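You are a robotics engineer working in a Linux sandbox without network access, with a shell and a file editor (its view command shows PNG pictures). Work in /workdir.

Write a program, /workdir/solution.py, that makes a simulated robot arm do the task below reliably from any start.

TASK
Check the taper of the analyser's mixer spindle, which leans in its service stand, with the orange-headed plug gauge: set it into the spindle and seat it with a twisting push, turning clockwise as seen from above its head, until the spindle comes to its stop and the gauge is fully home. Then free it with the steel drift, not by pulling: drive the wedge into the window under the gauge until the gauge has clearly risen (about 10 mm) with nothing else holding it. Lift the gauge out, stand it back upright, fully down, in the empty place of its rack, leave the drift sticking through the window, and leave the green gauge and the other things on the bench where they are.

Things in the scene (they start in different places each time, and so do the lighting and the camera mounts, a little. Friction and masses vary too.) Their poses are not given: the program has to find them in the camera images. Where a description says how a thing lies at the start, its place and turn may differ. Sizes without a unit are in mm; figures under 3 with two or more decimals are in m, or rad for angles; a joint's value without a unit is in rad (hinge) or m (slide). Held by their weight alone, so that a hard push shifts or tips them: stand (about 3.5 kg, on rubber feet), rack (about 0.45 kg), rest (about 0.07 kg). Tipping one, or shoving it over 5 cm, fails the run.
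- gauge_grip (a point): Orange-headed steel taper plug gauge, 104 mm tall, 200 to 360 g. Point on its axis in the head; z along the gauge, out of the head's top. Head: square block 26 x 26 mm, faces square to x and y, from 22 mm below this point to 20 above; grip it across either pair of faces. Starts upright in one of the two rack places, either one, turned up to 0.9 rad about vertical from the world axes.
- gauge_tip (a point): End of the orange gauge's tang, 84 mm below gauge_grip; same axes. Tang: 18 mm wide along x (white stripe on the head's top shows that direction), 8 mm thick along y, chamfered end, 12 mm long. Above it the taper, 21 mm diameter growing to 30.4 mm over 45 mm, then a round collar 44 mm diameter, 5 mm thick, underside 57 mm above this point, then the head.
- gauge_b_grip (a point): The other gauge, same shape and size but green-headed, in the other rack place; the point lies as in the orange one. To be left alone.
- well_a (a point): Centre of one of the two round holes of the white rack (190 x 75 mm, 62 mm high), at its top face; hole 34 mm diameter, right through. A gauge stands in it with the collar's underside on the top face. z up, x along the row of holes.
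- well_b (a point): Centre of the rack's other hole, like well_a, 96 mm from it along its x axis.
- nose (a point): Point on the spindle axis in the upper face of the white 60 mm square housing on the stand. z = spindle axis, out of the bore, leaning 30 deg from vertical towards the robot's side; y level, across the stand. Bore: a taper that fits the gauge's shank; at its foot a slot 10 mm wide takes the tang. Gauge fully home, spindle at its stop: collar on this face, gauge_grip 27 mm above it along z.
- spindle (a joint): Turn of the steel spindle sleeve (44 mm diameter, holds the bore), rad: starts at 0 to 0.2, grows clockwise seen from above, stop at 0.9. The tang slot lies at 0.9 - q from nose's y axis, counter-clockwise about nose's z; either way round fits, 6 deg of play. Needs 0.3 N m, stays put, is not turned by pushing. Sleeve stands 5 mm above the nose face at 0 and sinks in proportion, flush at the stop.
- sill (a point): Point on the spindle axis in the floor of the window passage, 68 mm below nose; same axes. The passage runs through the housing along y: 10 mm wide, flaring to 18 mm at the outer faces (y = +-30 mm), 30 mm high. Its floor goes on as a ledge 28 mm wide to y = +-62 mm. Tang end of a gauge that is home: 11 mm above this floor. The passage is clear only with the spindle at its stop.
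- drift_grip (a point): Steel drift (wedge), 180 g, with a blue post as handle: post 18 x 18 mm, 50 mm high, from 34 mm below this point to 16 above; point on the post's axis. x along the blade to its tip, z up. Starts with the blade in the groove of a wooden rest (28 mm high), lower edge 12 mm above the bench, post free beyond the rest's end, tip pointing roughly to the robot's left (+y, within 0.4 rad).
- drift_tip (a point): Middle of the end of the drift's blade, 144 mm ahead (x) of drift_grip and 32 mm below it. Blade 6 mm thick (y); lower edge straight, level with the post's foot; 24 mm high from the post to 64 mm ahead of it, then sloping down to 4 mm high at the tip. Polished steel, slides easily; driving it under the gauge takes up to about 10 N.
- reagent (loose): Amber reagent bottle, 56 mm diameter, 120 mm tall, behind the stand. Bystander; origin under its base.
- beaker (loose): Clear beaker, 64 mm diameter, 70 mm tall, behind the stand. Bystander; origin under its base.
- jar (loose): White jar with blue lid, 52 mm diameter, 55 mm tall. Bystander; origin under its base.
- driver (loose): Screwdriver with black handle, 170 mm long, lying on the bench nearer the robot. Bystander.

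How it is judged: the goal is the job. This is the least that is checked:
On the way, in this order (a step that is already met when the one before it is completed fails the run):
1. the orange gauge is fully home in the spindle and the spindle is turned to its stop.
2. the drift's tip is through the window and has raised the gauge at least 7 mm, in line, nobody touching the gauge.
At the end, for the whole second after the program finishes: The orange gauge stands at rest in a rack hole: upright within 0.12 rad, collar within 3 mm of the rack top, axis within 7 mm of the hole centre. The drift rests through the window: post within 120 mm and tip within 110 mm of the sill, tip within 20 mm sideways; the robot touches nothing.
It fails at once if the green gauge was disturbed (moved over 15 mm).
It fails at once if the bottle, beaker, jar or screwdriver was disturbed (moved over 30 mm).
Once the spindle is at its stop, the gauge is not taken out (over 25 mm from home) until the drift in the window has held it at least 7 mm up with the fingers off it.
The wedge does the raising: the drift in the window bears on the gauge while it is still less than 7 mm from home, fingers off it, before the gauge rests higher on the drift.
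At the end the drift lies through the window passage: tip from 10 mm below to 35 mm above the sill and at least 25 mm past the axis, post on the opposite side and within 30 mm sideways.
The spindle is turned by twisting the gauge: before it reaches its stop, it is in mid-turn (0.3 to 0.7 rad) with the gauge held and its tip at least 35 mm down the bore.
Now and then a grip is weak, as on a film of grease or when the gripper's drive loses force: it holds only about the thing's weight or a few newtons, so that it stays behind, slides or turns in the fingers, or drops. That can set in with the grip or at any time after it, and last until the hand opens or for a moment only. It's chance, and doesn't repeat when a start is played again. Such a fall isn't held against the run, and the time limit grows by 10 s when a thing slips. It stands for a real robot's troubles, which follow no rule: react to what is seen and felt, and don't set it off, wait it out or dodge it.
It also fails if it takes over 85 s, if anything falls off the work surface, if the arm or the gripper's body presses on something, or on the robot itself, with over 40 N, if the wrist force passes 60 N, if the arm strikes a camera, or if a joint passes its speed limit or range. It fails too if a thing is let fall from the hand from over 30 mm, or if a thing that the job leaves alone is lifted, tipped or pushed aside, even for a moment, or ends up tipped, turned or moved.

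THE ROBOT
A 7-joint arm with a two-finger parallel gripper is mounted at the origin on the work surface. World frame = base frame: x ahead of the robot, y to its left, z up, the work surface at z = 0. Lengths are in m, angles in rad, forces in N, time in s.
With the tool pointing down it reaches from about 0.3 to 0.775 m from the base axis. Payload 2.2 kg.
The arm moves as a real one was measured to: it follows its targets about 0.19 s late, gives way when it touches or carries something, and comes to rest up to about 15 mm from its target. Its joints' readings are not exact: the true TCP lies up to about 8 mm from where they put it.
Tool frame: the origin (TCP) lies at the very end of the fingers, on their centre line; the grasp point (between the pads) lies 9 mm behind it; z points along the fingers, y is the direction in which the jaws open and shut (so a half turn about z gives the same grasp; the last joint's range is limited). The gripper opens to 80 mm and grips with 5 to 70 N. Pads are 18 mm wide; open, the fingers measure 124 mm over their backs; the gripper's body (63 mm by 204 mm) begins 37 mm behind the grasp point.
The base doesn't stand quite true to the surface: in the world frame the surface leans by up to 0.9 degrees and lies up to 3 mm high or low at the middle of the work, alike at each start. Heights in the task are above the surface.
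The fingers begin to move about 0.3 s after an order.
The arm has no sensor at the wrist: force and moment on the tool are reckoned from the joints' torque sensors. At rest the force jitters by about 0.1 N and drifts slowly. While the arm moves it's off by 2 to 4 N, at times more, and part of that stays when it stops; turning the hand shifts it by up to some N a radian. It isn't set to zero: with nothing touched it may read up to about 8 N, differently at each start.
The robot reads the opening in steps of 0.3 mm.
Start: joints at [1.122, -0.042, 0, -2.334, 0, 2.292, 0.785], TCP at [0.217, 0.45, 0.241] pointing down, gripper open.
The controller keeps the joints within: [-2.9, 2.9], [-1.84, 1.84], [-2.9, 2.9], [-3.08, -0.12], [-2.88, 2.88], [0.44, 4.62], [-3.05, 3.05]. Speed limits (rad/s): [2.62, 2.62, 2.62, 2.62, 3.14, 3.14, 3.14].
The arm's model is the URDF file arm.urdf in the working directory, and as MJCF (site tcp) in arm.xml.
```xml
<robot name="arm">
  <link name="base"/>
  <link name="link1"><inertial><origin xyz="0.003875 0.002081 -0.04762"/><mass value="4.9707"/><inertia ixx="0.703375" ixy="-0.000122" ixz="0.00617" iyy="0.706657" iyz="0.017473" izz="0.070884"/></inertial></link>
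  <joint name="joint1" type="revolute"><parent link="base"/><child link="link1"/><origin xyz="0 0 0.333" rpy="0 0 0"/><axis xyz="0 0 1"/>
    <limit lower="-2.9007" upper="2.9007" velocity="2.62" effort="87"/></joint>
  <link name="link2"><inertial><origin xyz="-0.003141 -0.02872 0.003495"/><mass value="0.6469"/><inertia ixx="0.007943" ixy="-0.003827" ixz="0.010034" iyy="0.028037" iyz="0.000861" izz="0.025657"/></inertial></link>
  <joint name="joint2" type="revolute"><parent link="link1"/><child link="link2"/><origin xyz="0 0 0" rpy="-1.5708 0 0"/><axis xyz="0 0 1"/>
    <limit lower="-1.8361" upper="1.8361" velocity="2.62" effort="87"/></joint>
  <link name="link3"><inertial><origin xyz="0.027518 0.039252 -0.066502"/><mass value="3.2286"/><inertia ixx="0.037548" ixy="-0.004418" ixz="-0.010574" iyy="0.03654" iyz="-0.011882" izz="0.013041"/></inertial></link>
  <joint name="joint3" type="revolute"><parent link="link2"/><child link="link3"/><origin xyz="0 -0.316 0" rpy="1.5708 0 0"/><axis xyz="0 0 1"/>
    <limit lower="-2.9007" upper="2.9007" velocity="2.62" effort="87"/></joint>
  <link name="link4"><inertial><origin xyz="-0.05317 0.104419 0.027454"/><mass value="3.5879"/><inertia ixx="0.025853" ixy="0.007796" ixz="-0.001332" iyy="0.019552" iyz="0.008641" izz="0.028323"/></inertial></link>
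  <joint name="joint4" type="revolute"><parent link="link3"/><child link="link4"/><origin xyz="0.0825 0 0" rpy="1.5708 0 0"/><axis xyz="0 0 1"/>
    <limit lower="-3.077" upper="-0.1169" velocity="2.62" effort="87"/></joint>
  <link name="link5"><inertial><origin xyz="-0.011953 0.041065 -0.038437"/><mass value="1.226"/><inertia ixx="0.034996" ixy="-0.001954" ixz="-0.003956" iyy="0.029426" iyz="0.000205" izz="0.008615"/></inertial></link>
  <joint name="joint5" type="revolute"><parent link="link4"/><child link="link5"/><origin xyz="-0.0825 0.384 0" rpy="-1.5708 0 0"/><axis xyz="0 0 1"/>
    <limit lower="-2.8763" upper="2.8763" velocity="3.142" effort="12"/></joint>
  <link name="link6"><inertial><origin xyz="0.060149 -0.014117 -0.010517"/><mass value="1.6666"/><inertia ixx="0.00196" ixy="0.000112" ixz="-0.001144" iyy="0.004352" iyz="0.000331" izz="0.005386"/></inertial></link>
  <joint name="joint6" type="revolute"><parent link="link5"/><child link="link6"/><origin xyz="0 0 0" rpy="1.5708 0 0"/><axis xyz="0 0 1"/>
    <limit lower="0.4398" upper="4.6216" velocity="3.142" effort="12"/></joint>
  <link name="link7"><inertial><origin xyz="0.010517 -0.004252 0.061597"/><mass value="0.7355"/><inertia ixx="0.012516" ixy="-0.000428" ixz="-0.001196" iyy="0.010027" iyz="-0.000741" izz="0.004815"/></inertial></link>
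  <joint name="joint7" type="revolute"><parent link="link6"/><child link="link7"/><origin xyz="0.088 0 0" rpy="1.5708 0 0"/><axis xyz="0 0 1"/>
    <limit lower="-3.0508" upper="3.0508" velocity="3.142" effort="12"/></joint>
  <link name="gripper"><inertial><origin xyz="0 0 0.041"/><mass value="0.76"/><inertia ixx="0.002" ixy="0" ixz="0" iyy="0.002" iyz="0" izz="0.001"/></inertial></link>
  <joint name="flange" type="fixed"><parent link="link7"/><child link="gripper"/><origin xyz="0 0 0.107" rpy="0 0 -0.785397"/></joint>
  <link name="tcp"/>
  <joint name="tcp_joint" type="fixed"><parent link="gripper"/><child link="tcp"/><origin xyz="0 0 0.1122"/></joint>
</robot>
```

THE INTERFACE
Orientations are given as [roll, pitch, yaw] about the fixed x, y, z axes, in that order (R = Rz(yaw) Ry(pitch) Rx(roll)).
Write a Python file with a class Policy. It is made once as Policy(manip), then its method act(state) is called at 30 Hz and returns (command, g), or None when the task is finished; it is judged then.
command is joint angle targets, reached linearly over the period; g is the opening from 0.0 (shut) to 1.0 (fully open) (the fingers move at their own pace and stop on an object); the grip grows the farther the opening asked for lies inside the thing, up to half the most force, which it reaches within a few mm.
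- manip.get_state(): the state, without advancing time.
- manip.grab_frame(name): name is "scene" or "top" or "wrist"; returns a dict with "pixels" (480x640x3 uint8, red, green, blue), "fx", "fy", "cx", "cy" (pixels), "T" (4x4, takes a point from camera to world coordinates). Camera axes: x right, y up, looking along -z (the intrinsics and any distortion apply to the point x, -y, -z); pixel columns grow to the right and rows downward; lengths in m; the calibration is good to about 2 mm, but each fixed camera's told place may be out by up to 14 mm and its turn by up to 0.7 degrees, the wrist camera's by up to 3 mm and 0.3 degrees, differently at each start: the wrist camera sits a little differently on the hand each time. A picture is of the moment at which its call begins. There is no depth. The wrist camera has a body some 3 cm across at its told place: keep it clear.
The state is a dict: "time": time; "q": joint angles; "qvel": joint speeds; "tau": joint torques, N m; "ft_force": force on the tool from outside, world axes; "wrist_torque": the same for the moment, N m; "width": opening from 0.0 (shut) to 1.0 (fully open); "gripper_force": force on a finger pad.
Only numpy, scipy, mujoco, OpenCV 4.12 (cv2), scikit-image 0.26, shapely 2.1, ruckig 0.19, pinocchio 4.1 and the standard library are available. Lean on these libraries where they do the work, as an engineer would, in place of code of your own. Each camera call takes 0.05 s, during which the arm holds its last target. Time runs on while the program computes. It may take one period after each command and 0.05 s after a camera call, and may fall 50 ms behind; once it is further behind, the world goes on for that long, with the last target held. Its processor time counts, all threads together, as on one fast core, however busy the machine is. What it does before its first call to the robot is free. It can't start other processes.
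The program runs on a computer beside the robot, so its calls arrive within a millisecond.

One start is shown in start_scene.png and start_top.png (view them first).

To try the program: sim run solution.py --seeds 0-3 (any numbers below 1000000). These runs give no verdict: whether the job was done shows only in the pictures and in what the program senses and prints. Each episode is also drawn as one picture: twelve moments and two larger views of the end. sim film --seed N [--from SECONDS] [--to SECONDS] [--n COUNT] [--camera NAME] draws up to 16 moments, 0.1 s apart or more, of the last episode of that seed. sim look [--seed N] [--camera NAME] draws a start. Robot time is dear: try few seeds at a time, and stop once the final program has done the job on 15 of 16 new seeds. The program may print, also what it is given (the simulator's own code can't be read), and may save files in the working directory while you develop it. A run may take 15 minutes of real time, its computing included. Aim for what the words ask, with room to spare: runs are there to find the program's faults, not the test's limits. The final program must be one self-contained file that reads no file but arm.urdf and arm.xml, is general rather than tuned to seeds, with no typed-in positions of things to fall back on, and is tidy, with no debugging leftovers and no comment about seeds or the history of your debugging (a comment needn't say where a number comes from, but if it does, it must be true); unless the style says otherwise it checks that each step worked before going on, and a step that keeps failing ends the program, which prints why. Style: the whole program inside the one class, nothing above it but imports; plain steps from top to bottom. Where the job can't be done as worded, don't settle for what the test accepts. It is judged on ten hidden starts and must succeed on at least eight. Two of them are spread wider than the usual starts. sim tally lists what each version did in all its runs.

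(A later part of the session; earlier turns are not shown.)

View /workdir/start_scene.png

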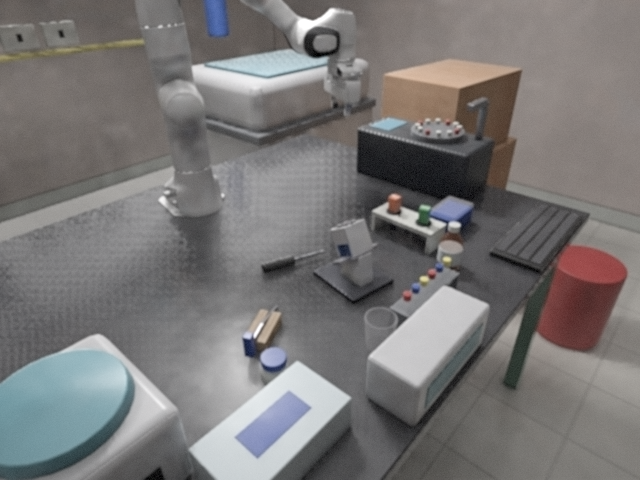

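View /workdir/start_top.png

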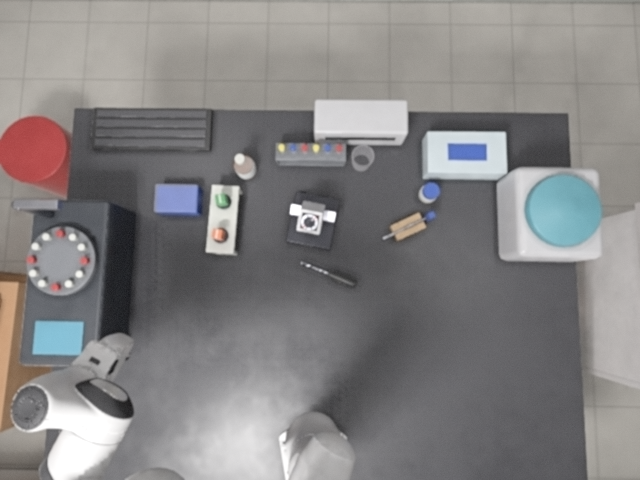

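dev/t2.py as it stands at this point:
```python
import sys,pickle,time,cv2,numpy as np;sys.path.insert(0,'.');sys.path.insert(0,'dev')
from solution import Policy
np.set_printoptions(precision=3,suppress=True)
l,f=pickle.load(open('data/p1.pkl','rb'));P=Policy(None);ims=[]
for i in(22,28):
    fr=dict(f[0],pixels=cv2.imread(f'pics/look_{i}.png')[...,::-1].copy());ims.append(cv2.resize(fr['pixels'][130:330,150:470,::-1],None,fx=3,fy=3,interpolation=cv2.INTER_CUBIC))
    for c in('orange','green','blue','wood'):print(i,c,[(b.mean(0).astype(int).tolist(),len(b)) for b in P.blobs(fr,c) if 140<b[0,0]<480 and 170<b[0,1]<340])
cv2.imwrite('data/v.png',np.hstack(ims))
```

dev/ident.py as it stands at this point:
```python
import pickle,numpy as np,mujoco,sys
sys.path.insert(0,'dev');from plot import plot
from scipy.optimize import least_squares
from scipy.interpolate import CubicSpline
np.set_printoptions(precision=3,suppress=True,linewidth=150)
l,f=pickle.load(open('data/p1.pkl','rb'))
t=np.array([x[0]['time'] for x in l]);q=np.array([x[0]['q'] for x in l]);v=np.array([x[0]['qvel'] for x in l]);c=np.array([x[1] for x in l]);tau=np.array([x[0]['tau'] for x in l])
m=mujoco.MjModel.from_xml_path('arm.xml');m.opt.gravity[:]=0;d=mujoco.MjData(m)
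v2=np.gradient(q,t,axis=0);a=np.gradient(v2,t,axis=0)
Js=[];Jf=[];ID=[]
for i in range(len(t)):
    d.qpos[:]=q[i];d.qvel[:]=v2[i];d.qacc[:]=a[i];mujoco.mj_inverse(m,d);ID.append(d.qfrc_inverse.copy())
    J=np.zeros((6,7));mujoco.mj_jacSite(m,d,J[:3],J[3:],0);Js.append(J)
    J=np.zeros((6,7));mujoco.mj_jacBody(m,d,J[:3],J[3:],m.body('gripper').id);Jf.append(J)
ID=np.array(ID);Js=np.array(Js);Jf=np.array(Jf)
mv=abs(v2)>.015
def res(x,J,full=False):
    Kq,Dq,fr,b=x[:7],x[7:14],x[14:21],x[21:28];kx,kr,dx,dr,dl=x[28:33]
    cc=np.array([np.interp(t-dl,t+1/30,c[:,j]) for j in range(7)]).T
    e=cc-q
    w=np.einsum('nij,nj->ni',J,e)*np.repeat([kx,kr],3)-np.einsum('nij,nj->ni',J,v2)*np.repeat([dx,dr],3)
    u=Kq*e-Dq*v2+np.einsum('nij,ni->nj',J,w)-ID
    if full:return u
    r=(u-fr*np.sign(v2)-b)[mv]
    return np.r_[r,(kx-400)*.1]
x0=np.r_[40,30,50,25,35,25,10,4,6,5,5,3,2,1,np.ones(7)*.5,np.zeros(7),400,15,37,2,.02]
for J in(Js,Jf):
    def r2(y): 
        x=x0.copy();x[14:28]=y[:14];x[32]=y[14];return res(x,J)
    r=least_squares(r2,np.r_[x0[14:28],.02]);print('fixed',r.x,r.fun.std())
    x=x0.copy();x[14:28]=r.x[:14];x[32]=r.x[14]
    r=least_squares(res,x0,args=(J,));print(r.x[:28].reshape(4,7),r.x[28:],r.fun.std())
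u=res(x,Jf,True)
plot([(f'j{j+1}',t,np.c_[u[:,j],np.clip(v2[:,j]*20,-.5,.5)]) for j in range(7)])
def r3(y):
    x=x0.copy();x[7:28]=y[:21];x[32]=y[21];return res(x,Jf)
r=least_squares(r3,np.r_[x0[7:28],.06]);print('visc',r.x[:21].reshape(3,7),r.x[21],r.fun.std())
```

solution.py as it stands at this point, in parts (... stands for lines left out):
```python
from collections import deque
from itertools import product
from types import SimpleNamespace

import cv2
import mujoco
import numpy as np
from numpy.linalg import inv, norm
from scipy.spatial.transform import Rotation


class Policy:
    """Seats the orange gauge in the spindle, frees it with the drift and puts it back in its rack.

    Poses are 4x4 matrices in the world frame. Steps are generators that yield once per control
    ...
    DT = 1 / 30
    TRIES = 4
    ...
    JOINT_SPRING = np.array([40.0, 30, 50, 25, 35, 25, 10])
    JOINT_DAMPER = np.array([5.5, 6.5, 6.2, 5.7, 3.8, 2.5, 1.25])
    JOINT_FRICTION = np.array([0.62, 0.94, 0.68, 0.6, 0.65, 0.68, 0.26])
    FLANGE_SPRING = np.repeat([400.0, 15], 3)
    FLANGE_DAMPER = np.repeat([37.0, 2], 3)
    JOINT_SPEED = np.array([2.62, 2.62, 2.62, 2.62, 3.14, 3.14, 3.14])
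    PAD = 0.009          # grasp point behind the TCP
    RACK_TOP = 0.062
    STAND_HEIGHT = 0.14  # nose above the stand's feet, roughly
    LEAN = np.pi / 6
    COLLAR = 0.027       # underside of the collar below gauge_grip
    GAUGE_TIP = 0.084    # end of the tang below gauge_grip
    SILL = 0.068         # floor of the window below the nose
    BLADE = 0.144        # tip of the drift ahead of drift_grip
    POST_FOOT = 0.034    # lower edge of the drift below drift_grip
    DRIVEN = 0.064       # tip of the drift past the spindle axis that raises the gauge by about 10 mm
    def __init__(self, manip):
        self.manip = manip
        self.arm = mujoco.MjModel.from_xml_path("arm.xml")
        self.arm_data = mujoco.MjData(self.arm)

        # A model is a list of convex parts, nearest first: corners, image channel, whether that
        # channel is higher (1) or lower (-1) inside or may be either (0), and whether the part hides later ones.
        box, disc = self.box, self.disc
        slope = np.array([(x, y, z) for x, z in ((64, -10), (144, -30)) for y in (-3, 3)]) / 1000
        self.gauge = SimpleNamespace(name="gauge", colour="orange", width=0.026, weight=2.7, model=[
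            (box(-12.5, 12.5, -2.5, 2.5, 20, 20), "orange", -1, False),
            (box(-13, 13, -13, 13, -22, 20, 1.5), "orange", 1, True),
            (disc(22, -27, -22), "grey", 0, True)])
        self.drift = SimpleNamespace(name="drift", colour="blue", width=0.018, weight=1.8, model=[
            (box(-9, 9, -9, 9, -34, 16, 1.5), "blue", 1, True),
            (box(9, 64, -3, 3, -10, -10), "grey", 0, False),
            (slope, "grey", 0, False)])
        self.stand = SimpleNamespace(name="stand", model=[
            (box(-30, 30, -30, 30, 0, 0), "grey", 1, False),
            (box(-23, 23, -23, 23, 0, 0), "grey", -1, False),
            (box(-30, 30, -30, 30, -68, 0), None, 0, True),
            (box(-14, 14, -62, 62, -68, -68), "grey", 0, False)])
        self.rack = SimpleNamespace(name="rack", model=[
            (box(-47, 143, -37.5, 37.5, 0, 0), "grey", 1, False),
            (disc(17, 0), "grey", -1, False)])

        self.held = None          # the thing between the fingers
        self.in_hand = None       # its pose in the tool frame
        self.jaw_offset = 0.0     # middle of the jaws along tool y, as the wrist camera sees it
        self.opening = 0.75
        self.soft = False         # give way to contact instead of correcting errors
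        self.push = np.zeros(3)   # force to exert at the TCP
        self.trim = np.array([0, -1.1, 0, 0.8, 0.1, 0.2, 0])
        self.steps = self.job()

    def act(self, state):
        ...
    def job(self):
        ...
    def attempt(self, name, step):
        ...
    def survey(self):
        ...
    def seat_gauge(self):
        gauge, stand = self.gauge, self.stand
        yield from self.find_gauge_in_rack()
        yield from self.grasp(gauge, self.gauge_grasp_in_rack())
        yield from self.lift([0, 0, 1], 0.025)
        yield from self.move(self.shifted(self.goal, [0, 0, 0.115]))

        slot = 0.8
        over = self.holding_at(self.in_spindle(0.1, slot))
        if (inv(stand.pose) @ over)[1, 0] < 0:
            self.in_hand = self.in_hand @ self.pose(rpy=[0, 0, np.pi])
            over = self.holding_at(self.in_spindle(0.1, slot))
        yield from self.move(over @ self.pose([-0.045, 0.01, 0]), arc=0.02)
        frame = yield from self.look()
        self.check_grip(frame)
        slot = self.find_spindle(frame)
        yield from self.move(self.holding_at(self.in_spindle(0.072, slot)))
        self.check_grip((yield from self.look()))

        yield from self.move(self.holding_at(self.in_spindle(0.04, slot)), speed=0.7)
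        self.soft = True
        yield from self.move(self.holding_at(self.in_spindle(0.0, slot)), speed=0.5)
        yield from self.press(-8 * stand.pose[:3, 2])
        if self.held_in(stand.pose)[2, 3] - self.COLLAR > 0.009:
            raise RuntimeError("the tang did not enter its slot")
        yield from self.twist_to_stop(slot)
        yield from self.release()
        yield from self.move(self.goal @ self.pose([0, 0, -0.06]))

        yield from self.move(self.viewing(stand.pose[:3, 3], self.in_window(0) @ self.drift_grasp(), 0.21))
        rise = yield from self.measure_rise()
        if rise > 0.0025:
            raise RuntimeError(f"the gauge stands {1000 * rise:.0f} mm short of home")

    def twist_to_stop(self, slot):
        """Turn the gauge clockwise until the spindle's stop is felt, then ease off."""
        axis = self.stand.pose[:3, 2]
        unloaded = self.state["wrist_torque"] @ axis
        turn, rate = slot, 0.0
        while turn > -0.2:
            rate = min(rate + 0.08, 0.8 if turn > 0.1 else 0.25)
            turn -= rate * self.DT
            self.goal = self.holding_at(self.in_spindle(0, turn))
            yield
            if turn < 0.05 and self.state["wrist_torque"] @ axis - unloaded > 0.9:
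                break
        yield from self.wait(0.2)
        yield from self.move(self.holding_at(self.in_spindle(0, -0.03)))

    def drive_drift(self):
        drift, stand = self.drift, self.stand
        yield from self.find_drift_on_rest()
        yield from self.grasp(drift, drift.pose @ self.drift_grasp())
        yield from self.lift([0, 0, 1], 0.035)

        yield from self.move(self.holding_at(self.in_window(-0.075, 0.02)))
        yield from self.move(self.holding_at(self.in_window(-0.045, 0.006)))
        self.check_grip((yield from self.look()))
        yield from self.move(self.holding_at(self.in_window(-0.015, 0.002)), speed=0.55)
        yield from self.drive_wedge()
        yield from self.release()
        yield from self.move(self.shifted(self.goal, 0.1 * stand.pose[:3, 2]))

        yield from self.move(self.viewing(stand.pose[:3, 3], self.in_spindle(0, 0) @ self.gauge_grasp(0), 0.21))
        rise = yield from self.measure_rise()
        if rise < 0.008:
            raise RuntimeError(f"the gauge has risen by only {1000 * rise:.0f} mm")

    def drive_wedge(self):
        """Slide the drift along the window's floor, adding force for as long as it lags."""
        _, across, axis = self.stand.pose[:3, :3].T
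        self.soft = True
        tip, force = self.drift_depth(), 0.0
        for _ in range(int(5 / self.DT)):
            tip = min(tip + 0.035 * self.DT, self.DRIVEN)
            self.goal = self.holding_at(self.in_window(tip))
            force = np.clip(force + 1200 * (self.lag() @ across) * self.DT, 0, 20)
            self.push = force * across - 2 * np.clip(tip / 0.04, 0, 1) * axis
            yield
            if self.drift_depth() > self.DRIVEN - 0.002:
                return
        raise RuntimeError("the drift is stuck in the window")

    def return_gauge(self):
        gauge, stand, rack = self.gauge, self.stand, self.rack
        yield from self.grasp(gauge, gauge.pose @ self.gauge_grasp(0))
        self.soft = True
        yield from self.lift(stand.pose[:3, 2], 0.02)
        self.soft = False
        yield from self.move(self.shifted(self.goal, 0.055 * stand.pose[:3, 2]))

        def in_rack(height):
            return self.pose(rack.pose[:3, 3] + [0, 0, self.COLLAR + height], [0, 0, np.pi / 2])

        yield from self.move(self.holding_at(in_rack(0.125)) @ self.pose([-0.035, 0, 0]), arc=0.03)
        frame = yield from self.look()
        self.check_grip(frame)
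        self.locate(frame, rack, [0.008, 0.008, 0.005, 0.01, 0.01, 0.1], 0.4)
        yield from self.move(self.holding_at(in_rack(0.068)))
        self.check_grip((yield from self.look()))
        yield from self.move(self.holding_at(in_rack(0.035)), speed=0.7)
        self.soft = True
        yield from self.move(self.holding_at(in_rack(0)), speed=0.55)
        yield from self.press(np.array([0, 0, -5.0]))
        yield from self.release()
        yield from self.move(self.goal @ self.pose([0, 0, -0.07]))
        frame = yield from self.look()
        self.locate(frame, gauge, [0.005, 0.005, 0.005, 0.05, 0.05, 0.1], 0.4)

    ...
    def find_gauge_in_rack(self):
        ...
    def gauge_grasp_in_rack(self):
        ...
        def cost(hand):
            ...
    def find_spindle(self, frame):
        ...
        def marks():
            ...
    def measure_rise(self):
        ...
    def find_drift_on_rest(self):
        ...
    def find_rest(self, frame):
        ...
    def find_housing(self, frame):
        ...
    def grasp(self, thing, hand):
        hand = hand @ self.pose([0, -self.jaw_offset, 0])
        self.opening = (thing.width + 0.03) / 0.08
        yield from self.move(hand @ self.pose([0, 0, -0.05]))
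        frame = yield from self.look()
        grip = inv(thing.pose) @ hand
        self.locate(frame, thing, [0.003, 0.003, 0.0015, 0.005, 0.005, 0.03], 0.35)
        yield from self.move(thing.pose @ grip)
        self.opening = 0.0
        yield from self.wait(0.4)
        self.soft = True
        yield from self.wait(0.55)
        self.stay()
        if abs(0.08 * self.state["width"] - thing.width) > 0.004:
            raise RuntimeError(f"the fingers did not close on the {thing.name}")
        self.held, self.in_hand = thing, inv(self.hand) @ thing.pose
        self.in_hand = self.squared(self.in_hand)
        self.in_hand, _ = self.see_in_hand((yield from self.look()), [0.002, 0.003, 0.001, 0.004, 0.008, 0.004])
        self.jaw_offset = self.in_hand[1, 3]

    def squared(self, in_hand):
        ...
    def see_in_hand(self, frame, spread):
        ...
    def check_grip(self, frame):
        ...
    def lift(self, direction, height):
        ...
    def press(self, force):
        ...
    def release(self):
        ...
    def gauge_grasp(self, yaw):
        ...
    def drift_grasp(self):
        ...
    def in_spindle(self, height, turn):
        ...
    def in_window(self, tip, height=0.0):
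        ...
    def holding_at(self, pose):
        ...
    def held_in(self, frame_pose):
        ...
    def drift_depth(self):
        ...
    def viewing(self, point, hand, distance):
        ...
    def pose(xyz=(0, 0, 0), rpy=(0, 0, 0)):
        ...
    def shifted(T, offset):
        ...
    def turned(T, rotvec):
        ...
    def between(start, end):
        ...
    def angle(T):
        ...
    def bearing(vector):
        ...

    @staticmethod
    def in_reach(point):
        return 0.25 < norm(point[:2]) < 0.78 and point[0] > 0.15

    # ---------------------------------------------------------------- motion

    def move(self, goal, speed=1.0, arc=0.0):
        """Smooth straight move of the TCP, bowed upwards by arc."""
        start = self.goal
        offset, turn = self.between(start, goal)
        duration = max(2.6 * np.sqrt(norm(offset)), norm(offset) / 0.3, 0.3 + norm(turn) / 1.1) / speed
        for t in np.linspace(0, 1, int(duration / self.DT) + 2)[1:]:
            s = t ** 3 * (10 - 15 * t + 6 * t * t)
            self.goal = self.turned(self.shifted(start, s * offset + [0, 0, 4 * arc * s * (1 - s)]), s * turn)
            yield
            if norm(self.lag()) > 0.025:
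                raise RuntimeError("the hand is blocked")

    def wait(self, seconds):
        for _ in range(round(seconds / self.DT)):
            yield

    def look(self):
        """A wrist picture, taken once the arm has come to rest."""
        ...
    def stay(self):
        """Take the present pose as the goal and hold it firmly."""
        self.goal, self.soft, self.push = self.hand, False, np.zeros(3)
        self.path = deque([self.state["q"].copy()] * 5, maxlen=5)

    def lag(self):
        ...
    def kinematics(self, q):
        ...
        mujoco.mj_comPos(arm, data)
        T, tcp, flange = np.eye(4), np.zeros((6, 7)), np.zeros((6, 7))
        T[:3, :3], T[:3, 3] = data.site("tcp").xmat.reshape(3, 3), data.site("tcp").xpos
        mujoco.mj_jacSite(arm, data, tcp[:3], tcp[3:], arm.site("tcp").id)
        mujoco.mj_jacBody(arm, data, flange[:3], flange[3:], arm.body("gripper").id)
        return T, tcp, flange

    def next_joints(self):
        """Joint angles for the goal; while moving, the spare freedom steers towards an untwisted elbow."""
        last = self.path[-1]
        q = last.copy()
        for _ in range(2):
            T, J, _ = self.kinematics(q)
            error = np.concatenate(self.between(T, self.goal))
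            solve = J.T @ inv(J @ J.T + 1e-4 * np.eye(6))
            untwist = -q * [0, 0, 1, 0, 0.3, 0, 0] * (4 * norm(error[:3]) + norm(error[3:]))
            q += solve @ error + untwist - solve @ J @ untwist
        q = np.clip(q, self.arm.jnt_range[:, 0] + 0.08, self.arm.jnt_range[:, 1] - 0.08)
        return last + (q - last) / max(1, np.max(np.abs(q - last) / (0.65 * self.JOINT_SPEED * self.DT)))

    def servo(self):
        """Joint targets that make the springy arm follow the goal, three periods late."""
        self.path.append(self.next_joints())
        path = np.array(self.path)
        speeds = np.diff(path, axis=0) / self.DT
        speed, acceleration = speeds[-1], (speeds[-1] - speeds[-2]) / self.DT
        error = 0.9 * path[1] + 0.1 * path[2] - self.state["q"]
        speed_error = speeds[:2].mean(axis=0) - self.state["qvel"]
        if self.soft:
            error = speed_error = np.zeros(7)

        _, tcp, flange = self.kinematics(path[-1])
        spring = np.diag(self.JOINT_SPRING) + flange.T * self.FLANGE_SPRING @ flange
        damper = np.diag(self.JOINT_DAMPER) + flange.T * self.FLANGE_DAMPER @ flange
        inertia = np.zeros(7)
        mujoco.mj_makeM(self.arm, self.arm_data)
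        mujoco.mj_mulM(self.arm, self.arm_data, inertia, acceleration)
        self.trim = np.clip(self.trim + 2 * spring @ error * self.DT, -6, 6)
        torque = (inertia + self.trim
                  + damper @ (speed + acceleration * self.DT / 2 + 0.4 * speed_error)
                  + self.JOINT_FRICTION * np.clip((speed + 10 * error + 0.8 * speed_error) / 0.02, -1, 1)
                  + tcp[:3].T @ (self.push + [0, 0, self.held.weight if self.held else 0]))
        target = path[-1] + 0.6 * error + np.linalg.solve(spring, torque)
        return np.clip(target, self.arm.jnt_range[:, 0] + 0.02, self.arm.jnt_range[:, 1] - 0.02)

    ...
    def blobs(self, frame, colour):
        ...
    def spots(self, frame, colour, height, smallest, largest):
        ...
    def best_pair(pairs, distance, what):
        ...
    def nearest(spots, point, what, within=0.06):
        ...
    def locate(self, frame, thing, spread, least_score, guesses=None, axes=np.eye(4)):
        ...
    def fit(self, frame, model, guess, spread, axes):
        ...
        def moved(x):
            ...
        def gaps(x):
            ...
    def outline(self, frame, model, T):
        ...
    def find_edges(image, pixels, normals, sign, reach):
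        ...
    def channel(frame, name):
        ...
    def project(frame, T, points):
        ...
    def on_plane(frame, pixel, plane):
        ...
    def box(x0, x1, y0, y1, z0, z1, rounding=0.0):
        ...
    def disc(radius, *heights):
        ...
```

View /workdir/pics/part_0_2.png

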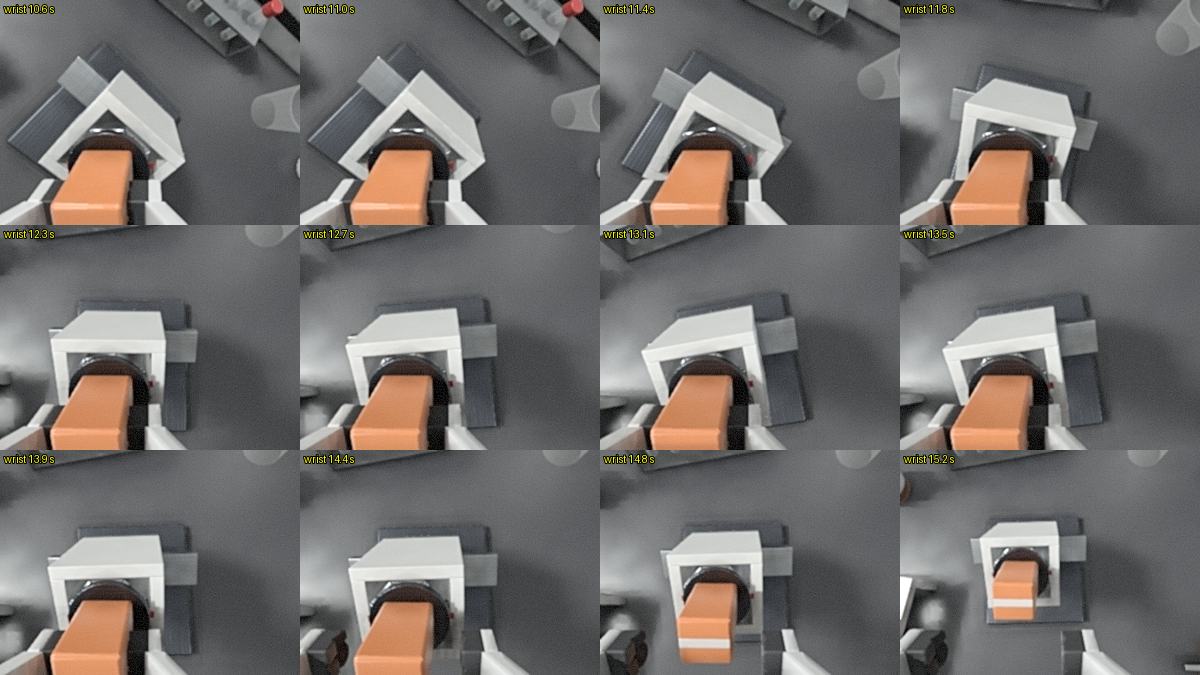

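```bash
cd /workdir; cat > dev/t3.py <<'E'
import sys,pickle,numpy as np,mujoco;sys.path.insert(0,'.')
from solution import Policy
from numpy.linalg import inv,norm
from itertools import product
from multiprocessing import Pool
np.set_printoptions(precision=2,suppress=True,linewidth=170)
P=Policy(None);l,f=pickle.load(open('data/p1.pkl','rb'));q0=l[0][0]['q'];P.mount=inv(P.kinematics(q0)[0])@f[2]['T']
def ik(q,goal,lean):
    for _ in range(3):
        T,J,_=P.kinematics(q);e=np.concatenate(P.between(T,goal));Je=np.zeros((3,7));mujoco.mj_jacBody(P.arm,P.arm_data,Je,None,4)
        w=P.arm_data.xpos[7];n=np.array([-w[1],w[0],0])/norm(w[:2]);el=P.arm_data.xpos[4]
        Jw=np.zeros((3,7));mujoco.mj_jacBody(P.arm,P.arm_data,Jw,None,7)
        row=n@Je-(el[:2]@w[:2])/(w[:2]@w[:2])*(n@Jw)
        A=np.vstack([J,row]);q=q+np.linalg.solve(A.T@A+1e-5*np.eye(7),A.T@np.r_[e,lean-n@el])
    return q,np.linalg.svd(J*np.array([1,1,1,.3,.3,.3])[:,None])[1][-1],norm(e)
def run(a):
    lean,(x,y,yaw),rk,dr=a
    P.stand.pose=P.pose([x,y,.14],[0,-np.pi/6,yaw]);g=P.gauge_grasp(-np.pi/2);n=P.stand.pose[:3,3];D=P.pose([*dr[:2],.046],[0,0,dr[2]])
    W=[P.pose([*rk,.2],[np.pi,0,1.57]),P.pose([*rk,.08],[np.pi,0,1.2]),P.pose([*rk,.22],[np.pi,0,1.2]),P.in_spindle(.1,.8)@g@P.pose([-.045,.01,0]),P.in_spindle(.07,.8)@g,P.in_spindle(0,.8)@g,P.in_spindle(0,-.3)@g,P.in_spindle(.06,0)@g,
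       P.viewing(n,P.in_window(0)@P.drift_grasp(),.21),P.viewing((D@[.05,0,0,1])[:3],D@P.drift_grasp(),.23),D@P.drift_grasp(),P.in_window(-.075,.02)@P.drift_grasp(),P.in_window(.064)@P.drift_grasp(),P.in_window(.064,.1)@P.drift_grasp(),P.viewing(n,P.in_spindle(0,0)@P.gauge_grasp(0),.21),P.in_spindle(0,0)@P.gauge_grasp(0),P.in_spindle(.08,0)@P.gauge_grasp(0),P.pose([*rk,.22],[np.pi,0,1.57])]
    q=q0.copy();T=P.kinematics(q)[0];S=[];R=[];Q=[];E=0
    for i,G in enumerate(W):
        o,t=P.between(T,G);dur=max(2.6*np.sqrt(norm(o)),norm(o)/.3,.3+norm(t)/1.1);sm=9;r=0
        for s in np.linspace(0,1,21)[1:]:
            qn,sv,e=ik(q,P.turned(P.shifted(T,s*o),s*t),lean*(s*s if i==0 else 1));r=max(r,(abs(qn-q)/P.JOINT_SPEED).max()*20/dur*30*s*s*(1-s)**2);q=qn;sm=min(sm,sv);Q.append(q);E=max(E,e)
        S.append(sm);R.append(r);T=G
    return S,R,np.min(Q,0),np.max(Q,0),E
rs=np.random.RandomState(0)
C=[((x,y,yaw),rs.uniform([.37,.17],[.66,.38]),rs.uniform([.36,-.45,1.05],[.66,-.22,2.1])) for x,y,yaw in product((.56,.66),(-.02,.11),(-.33,0,.33))]
with Pool(4) as p:
  for lean in(-.15,0,.1,.15,.2,.25):
    r=p.map(run,[(lean,*c) for c in C]);print('lean',lean,'err',max(x[4] for x in r));print(' smin',np.min([x[0] for x in r],0)*10);print(' rate',np.max([x[1] for x in r],0));print(' q',np.min([x[2] for x in r],0),np.max([x[3] for x in r],0))
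E
OMP_NUM_THREADS=1 python3 dev/t3.py
```

View /workdir/pics/film_6_2.png

```text
lean -0.15 err 3.359028665708323
 smin [0.12 0.86 0.86 0.74 0.67 0.47 0.47 0.48 0.13 0.12 0.02 0.05 0.2  0.2  0.36 0.47 0.49 0.8 ]
 rate [   2.93    0.58    0.63    0.85    0.46    0.54    0.51    0.53    2.96    2.06 1201.79 1278.94   59.76    0.41    2.43    0.66    0.58    0.78]
 q [-140.86 -133.08 -453.96  -49.66 -295.43  -38.58  -89.49] [114.54  98.79 141.53  44.79 531.04  54.34 245.58]
lean 0 err 0.9221129759480503
 smin [0.88 0.8  0.82 0.14 0.19 0.06 0.24 0.03 0.02 0.09 0.01 0.01 0.43 0.12 0.05 0.03 0.05 0.05]
 rate [ 0.47  0.26  0.27  8.63  1.07 10.55  0.51  1.25  7.63  4.09  5.87 50.92  0.38  0.67 30.19 14.79 11.86 39.57]
 q [-13.22  -4.16  -3.15  -2.98  -7.39   1.36  -2.3 ] [ 3.12  1.46 12.91 -0.41  3.75  7.1   7.01]
lean 0.1 err 3.3460954969738452
 smin [0.05 0.56 0.56 0.58 0.53 0.32 0.32 0.32 0.13 0.24 0.08 0.05 0.04 0.14 0.35 0.32 0.32 0.6 ]
 rate [   4.86    0.88    0.95    0.78    0.58    0.89    0.51    0.77    2.7     1.34 1751.04 1146.57 1214.8   322.9     2.16    1.09    0.97    0.77]
 q [-219.37 -187.68 -277.6  -218.25  -65.29 -130.82  -83.67] [221.08  76.2  329.37 114.43 482.34 114.37 208.55]
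lean 0.15 err 3.2983430765128188
 smin [0.13 0.86 0.86 0.75 0.68 0.45 0.45 0.45 0.32 0.78 0.02 0.01 0.15 0.83 0.53 0.45 0.45 0.8 ]
 rate [   3.12    0.58    0.63    0.66    0.4     0.54    0.51    0.49    1.33   15.95 1147.68  947.65 2516.6     0.62    1.32    0.67    0.58    0.65]
 q [-153.14 -114.59 -232.3   -34.13 -510.9   -62.   -354.66] [108.81   6.82 185.15  63.83 172.41  39.25 188.13]
lean 0.2 err 3.331651141881307
 smin [0.12 0.18 0.08 0.11 0.79 0.64 0.64 0.64 0.53 0.06 0.02 0.05 0.11 1.09 0.7  0.64 0.64 0.52]
 rate [   4.46 1156.15  997.3   363.62    0.29    0.37    0.51    0.34    1.03  193.65 1977.26 1650.1  1496.4     0.45    0.97    0.47    0.4     0.74]
 q [-194.4  -126.43 -237.55 -130.16 -753.12 -132.24 -580.96] [464.42 127.41 357.98 120.81 426.19 123.53 111.75]
lean 0.25 err 3.4626477937484585
 smin [0.12 0.1  0.08 0.01 0.03 0.07 0.03 0.88 0.77 0.   0.07 0.01 0.02 0.01 0.04 0.05 0.03 0.17]
 rate [   2.79 2112.27 1380.59  590.36 2378.08 2207.94  612.83    0.3     0.9   949.91 2603.58 1318.01 1673.19 2444.2  2055.22  675.26 1117.    384.36]
 q [-297.49 -368.21 -926.91 -181.79 -858.23 -233.24 -441.66] [ 482.47  327.77 1148.16  268.53  482.34  246.88  617.68]
```

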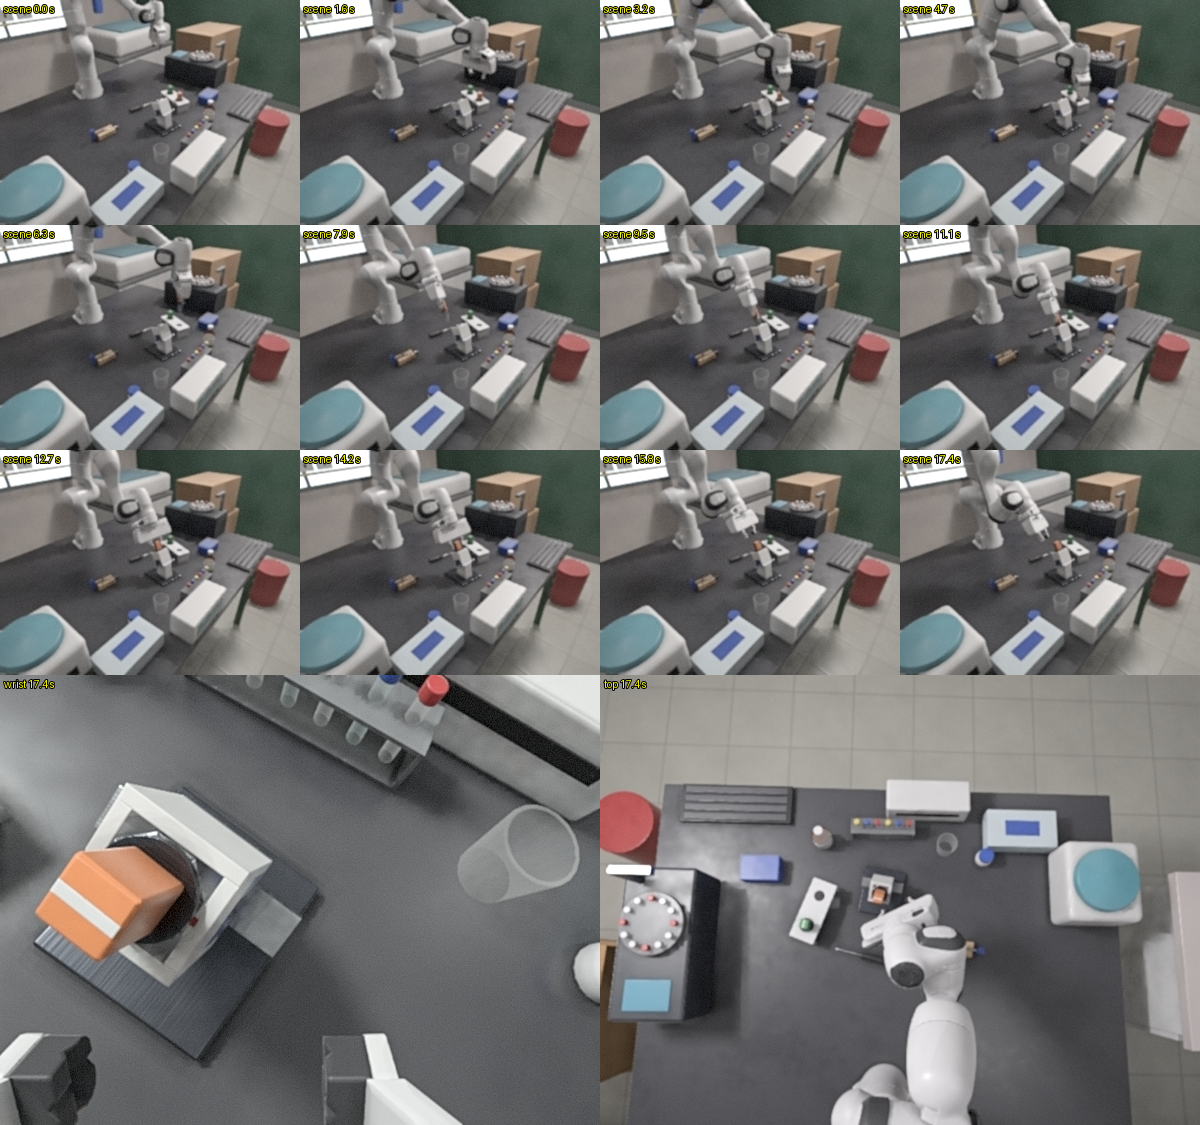

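```bash
cd /workdir; python3 - <<'E'
s=open('solution.py').read()
a=s.index("    def move(self");b=s.index("    def wait(self")
s=s[:a]+'''    def travel(self, goal, arc=0.0):
        """Long move into a good posture: the TCP keeps to a line bowed upwards by arc, the hand turns as the joints like."""
        start, first, last = self.goal, self.joints, self.posture(goal)
        offset, turn = self.between(start, goal)
        shares = np.linspace(0, 1, 17)
        route = CubicSpline(shares, [
            self.reach(self.turned(self.shifted(start, s * offset + [0, 0, 4 * arc * s * (1 - s)]), s * turn),
                       first + s * (last - first), slack=0.3) for s in shares])
        joint_time = np.max(np.abs(route(shares, 1)) / self.JOINT_SPEED * 30 * (shares * (1 - shares))[:, None]) * 0.25 / 0.6
        for s in self.ramp(max(2.8 * np.sqrt(norm(offset)), norm(offset) / 0.3, 0.2 + joint_time, 0.5)):
            self.joints = route(s)
            self.goal = self.kinematics(self.joints)[0]
            yield

    def move(self, goal, speed=1.0):
        """Short straight move."""
        start = self.goal
        offset, turn = self.between(start, goal)
        for s in self.ramp(max(2.6 * np.sqrt(norm(offset)), 0.3 + norm(turn) / 0.9) / speed):
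            self.aim(self.turned(self.shifted(start, s * offset), s * turn))
            yield

    def ramp(self, duration):
        """Smooth progress from 0 to 1, given up if the hand does not follow."""
        for t in np.linspace(0, 1, int(duration / self.DT) + 2)[1:]:
            yield t ** 3 * (10 - 15 * t + 6 * t * t)
            if norm(self.lag()) > 0.02:
                raise RuntimeError("the hand is blocked")

    def aim(self, goal):
        step = self.reach(goal, self.joints) - self.joints
        self.goal = goal
        self.joints = self.joints + step / max(1, np.max(np.abs(step) / (0.65 * self.JOINT_SPEED * self.DT)))

'''+s[b:]
a=s.index("    def next_joints");b=s.index("    def servo")
s=s[:a]+'''    def reach(self, goal, q, slack=1e-4):
        """Joint angles close to q that put the hand at a nearby goal; slack excuses errors in its turn."""
        for _ in range(2):
            T, J, _ = self.kinematics(q)
            error = np.concatenate(self.between(T, goal))
            q = np.clip(q + J.T @ np.linalg.solve(J @ J.T + np.diag(np.repeat([1e-4, slack], 3)), error), *self.limits)
        return q

    def posture(self, goal):
        """Joint angles for a goal that are near the present ones and far from singular, elbow to the left."""
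        def misfit(q):
            T, J, _ = self.kinematics(q)
            offset, turn = self.between(T, goal)
            agility = np.linalg.svd(J * np.repeat([1, 0.3], 3)[:, None], compute_uv=False)[-1]
            return np.r_[30 * offset, 10 * turn, 0.1 * (q - self.joints), 0.15 * (q[2] + 0.6), 0.3 * min(q[4], 0), 0.03 / agility]

        start = np.array([self.bearing(goal[:3, 3]) + 0.6, 0.5, -0.6, -2.1, 0.6, 2.4, 0])
        start[6] = -self.between(self.kinematics(start)[0], goal)[1][2]
        low, high = self.limits[0] + 0.1, self.limits[1] - 0.1
        best = least_squares(misfit, np.clip(start, low, high), bounds=(low, high), ftol=1e-3, max_nfev=25).x
        q = self.reach(goal, best)
        if norm(np.concatenate(self.between(self.kinematics(q)[0], goal))) > 0.003:
            raise RuntimeError("the place is out of reach")
        return q

'''+s[b:]
s=s.replace("self.path.append(self.next_joints())","self.path.append(self.joints)")
s=s.replace('''        self.path = deque([self.state["q"].copy()] * 5, maxlen=5)''','''        self.joints = self.state["q"].copy()
        self.path = deque([self.joints] * 5, maxlen=5)''')
s=s.replace("        self.arm_data = mujoco.MjData(self.arm)\n","        self.arm_data = mujoco.MjData(self.arm)\n        self.limits = self.arm.jnt_range.T + [[0.08], [-0.08]]\n")
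s=s.replace("from scipy.spatial","from scipy.interpolate import CubicSpline\nfrom scipy.optimize import least_squares\nfrom scipy.spatial")
s=s.replace("self.goal = self.holding_at(self.in_spindle(0, turn))","self.aim(self.holding_at(self.in_spindle(0, turn)))").replace("self.goal = self.holding_at(self.in_window(tip))","self.aim(self.holding_at(self.in_window(tip)))")
s=s.replace("self.move(self.viewing","self.travel(self.viewing").replace("self.move(over @","self.travel(over @").replace("self.move(self.holding_at(in_rack(0.125))","self.travel(self.holding_at(in_rack(0.125))").replace("self.move(self.holding_at(self.in_window(-0.075, 0.02)))","self.travel(self.holding_at(self.in_window(-0.075, 0.02)))").replace("self.move(hand @ self.pose([0, 0, -0.05]))","self.travel(hand @ self.pose([0, 0, -0.05]))")
s=s.replace("while turn > -0.2:","while turn > -0.45:").replace("0.8 if turn > 0.1 else 0.25","max(0.8 if turn > -0.02 else 0.3, rate - 0.1)").replace('unloaded > 0.9','unloaded > 0.7').replace("self.in_spindle(0, -0.03)","self.in_spindle(0, 0)")
open('solution.py','w').write(s)
E
cat > dev/t3.py <<'E'
import sys,pickle,time,numpy as np,mujoco;sys.path.insert(0,'.')
from solution import Policy
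from numpy.linalg import inv,norm
from itertools import product
from multiprocessing import Pool
np.set_printoptions(precision=2,suppress=True,linewidth=170)
P=Policy(None);l,f=pickle.load(open('data/p1.pkl','rb'));q0=l[0][0]['q'];P.mount=inv(P.kinematics(q0)[0])@f[2]['T'];P.lag=lambda:np.zeros(3)
def run(a):
    (x,y,yaw),rk,dr,gy,k=a
    P.stand.pose=P.pose([x,y,.14],[0,-np.pi/6,yaw]);g=P.gauge_grasp(-k*np.pi/2);n=P.stand.pose[:3,3];D=P.pose([*dr[:2],.046],[0,0,dr[2]]);up=P.pose([0,0,-.05])
    W=[(1,P.pose([*rk,.2],[np.pi,0,1.57])),(1,P.pose([*rk,.13],[np.pi,0,gy])),(0,P.pose([*rk,.08],[np.pi,0,gy])),(0,P.pose([*rk,.22],[np.pi,0,gy])),(1,P.in_spindle(.1,.8)@g@P.pose([-.045,.01,0])),(0,P.in_spindle(.07,.8)@g),(0,P.in_spindle(0,.8)@g),(0,P.in_spindle(0,-.3)@g),(0,P.in_spindle(.06,0)@g),
       (1,P.viewing(n,P.in_window(0)@P.drift_grasp(),.21)),(1,P.viewing((D@[.05,0,0,1])[:3],D@P.drift_grasp(),.23)),(1,D@P.drift_grasp()@up),(0,D@P.drift_grasp()),(0,P.shifted(D@P.drift_grasp(),[0,0,.035])),(1,P.in_window(-.075,.02)@P.drift_grasp()),(0,P.in_window(.064)@P.drift_grasp()),(0,P.in_window(.064,.1)@P.drift_grasp()),(1,P.viewing(n,P.in_spindle(0,0)@P.gauge_grasp(0),.21)),(1,P.in_spindle(0,0)@P.gauge_grasp(0)@up),(0,P.in_spindle(0,0)@P.gauge_grasp(0)),(0,P.in_spindle(.085,0)@P.gauge_grasp(0)),(1,P.pose([*rk,.22],[np.pi,0,1.57]))]
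    P.joints=q0.copy();P.goal=P.kinematics(q0)[0];out=[];Q=[]
    for tr,G in W:
        q=P.joints;sm=9;r=0;n_=0;dev=0;S=P.goal;o,t=P.between(S,G);t0=time.time();c=0
        for _ in (P.travel if tr else P.move)(G):
            if n_==0:c=time.time()-t0
            T,J,_=P.kinematics(P.joints);r=max(r,(abs(P.joints-q)/P.JOINT_SPEED).max()*30);q=P.joints;Q.append(q);n_+=1
            s=(T[:3,3]-S[:3,3])@o/(o@o+1e-12);dev=max(dev,norm(P.between(T,P.turned(S,s*t) if tr else P.goal)[1]))
        out.append([np.linalg.svd(J*np.array([1,1,1,.3,.3,.3])[:,None])[1][-1]*10,r,n_/30,dev,c,norm(T[:3,3]-G[:3,3])*1e3])
    return out,np.min(Q,0),np.max(Q,0)
rs=np.random.RandomState(0)
C=[((x,y,yaw),rs.uniform([.35,.12],[.69,.38]),rs.uniform([.35,-.45,1.05],[.66,-.22,2.1]),rs.uniform(.6,2.5),k) for x,y,yaw,k in product((.55,.6,.67),(-.03,.12),(-.33,0,.33),(0,1))]
with Pool(4) as p:r=p.map(run,C)
o=np.array([x[0] for x in r])
print('smin',o[...,0].min(0));print('rate',o[...,1].max(0));print('tmean',o[...,2].mean(0));print('tmax',o[...,2].max(0));print('dev',o[...,3].max(0));print('cpu',o[...,4].max(0));print('err',o[...,5].max(0));print(np.min([x[1] for x in r],0),np.max([x[2] for x in r],0))
E
OMP_NUM_THREADS=1 python3 dev/t3.py
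```

```text
multiprocessing.pool.RemoteTraceback: 
"""
Traceback (most recent call last):
  File "/workdir/dev/t3.py", line 16, in run
    for _ in (P.travel if tr else P.move)(G):
             ~~~~~~~~~~~~~~~~~~~~~~~~~~~~^^^
  File "/workdir/solution.py", line 453, in travel
    start, first, last = self.goal, self.joints, self.posture(goal)
                                                 ~~~~~~~~~~~~^^^^^^
  File "/workdir/solution.py", line 542, in posture
    raise RuntimeError("the place is out of reach")
RuntimeError: the place is out of reach
"""

The above exception was the direct cause of the following exception:

Traceback (most recent call last):
  File "/workdir/dev/t3.py", line 24, in <module>
    with Pool(4) as p:r=p.map(run,C)
                        ~~~~~^^^^^^^
RuntimeError: the place is out of reach
```

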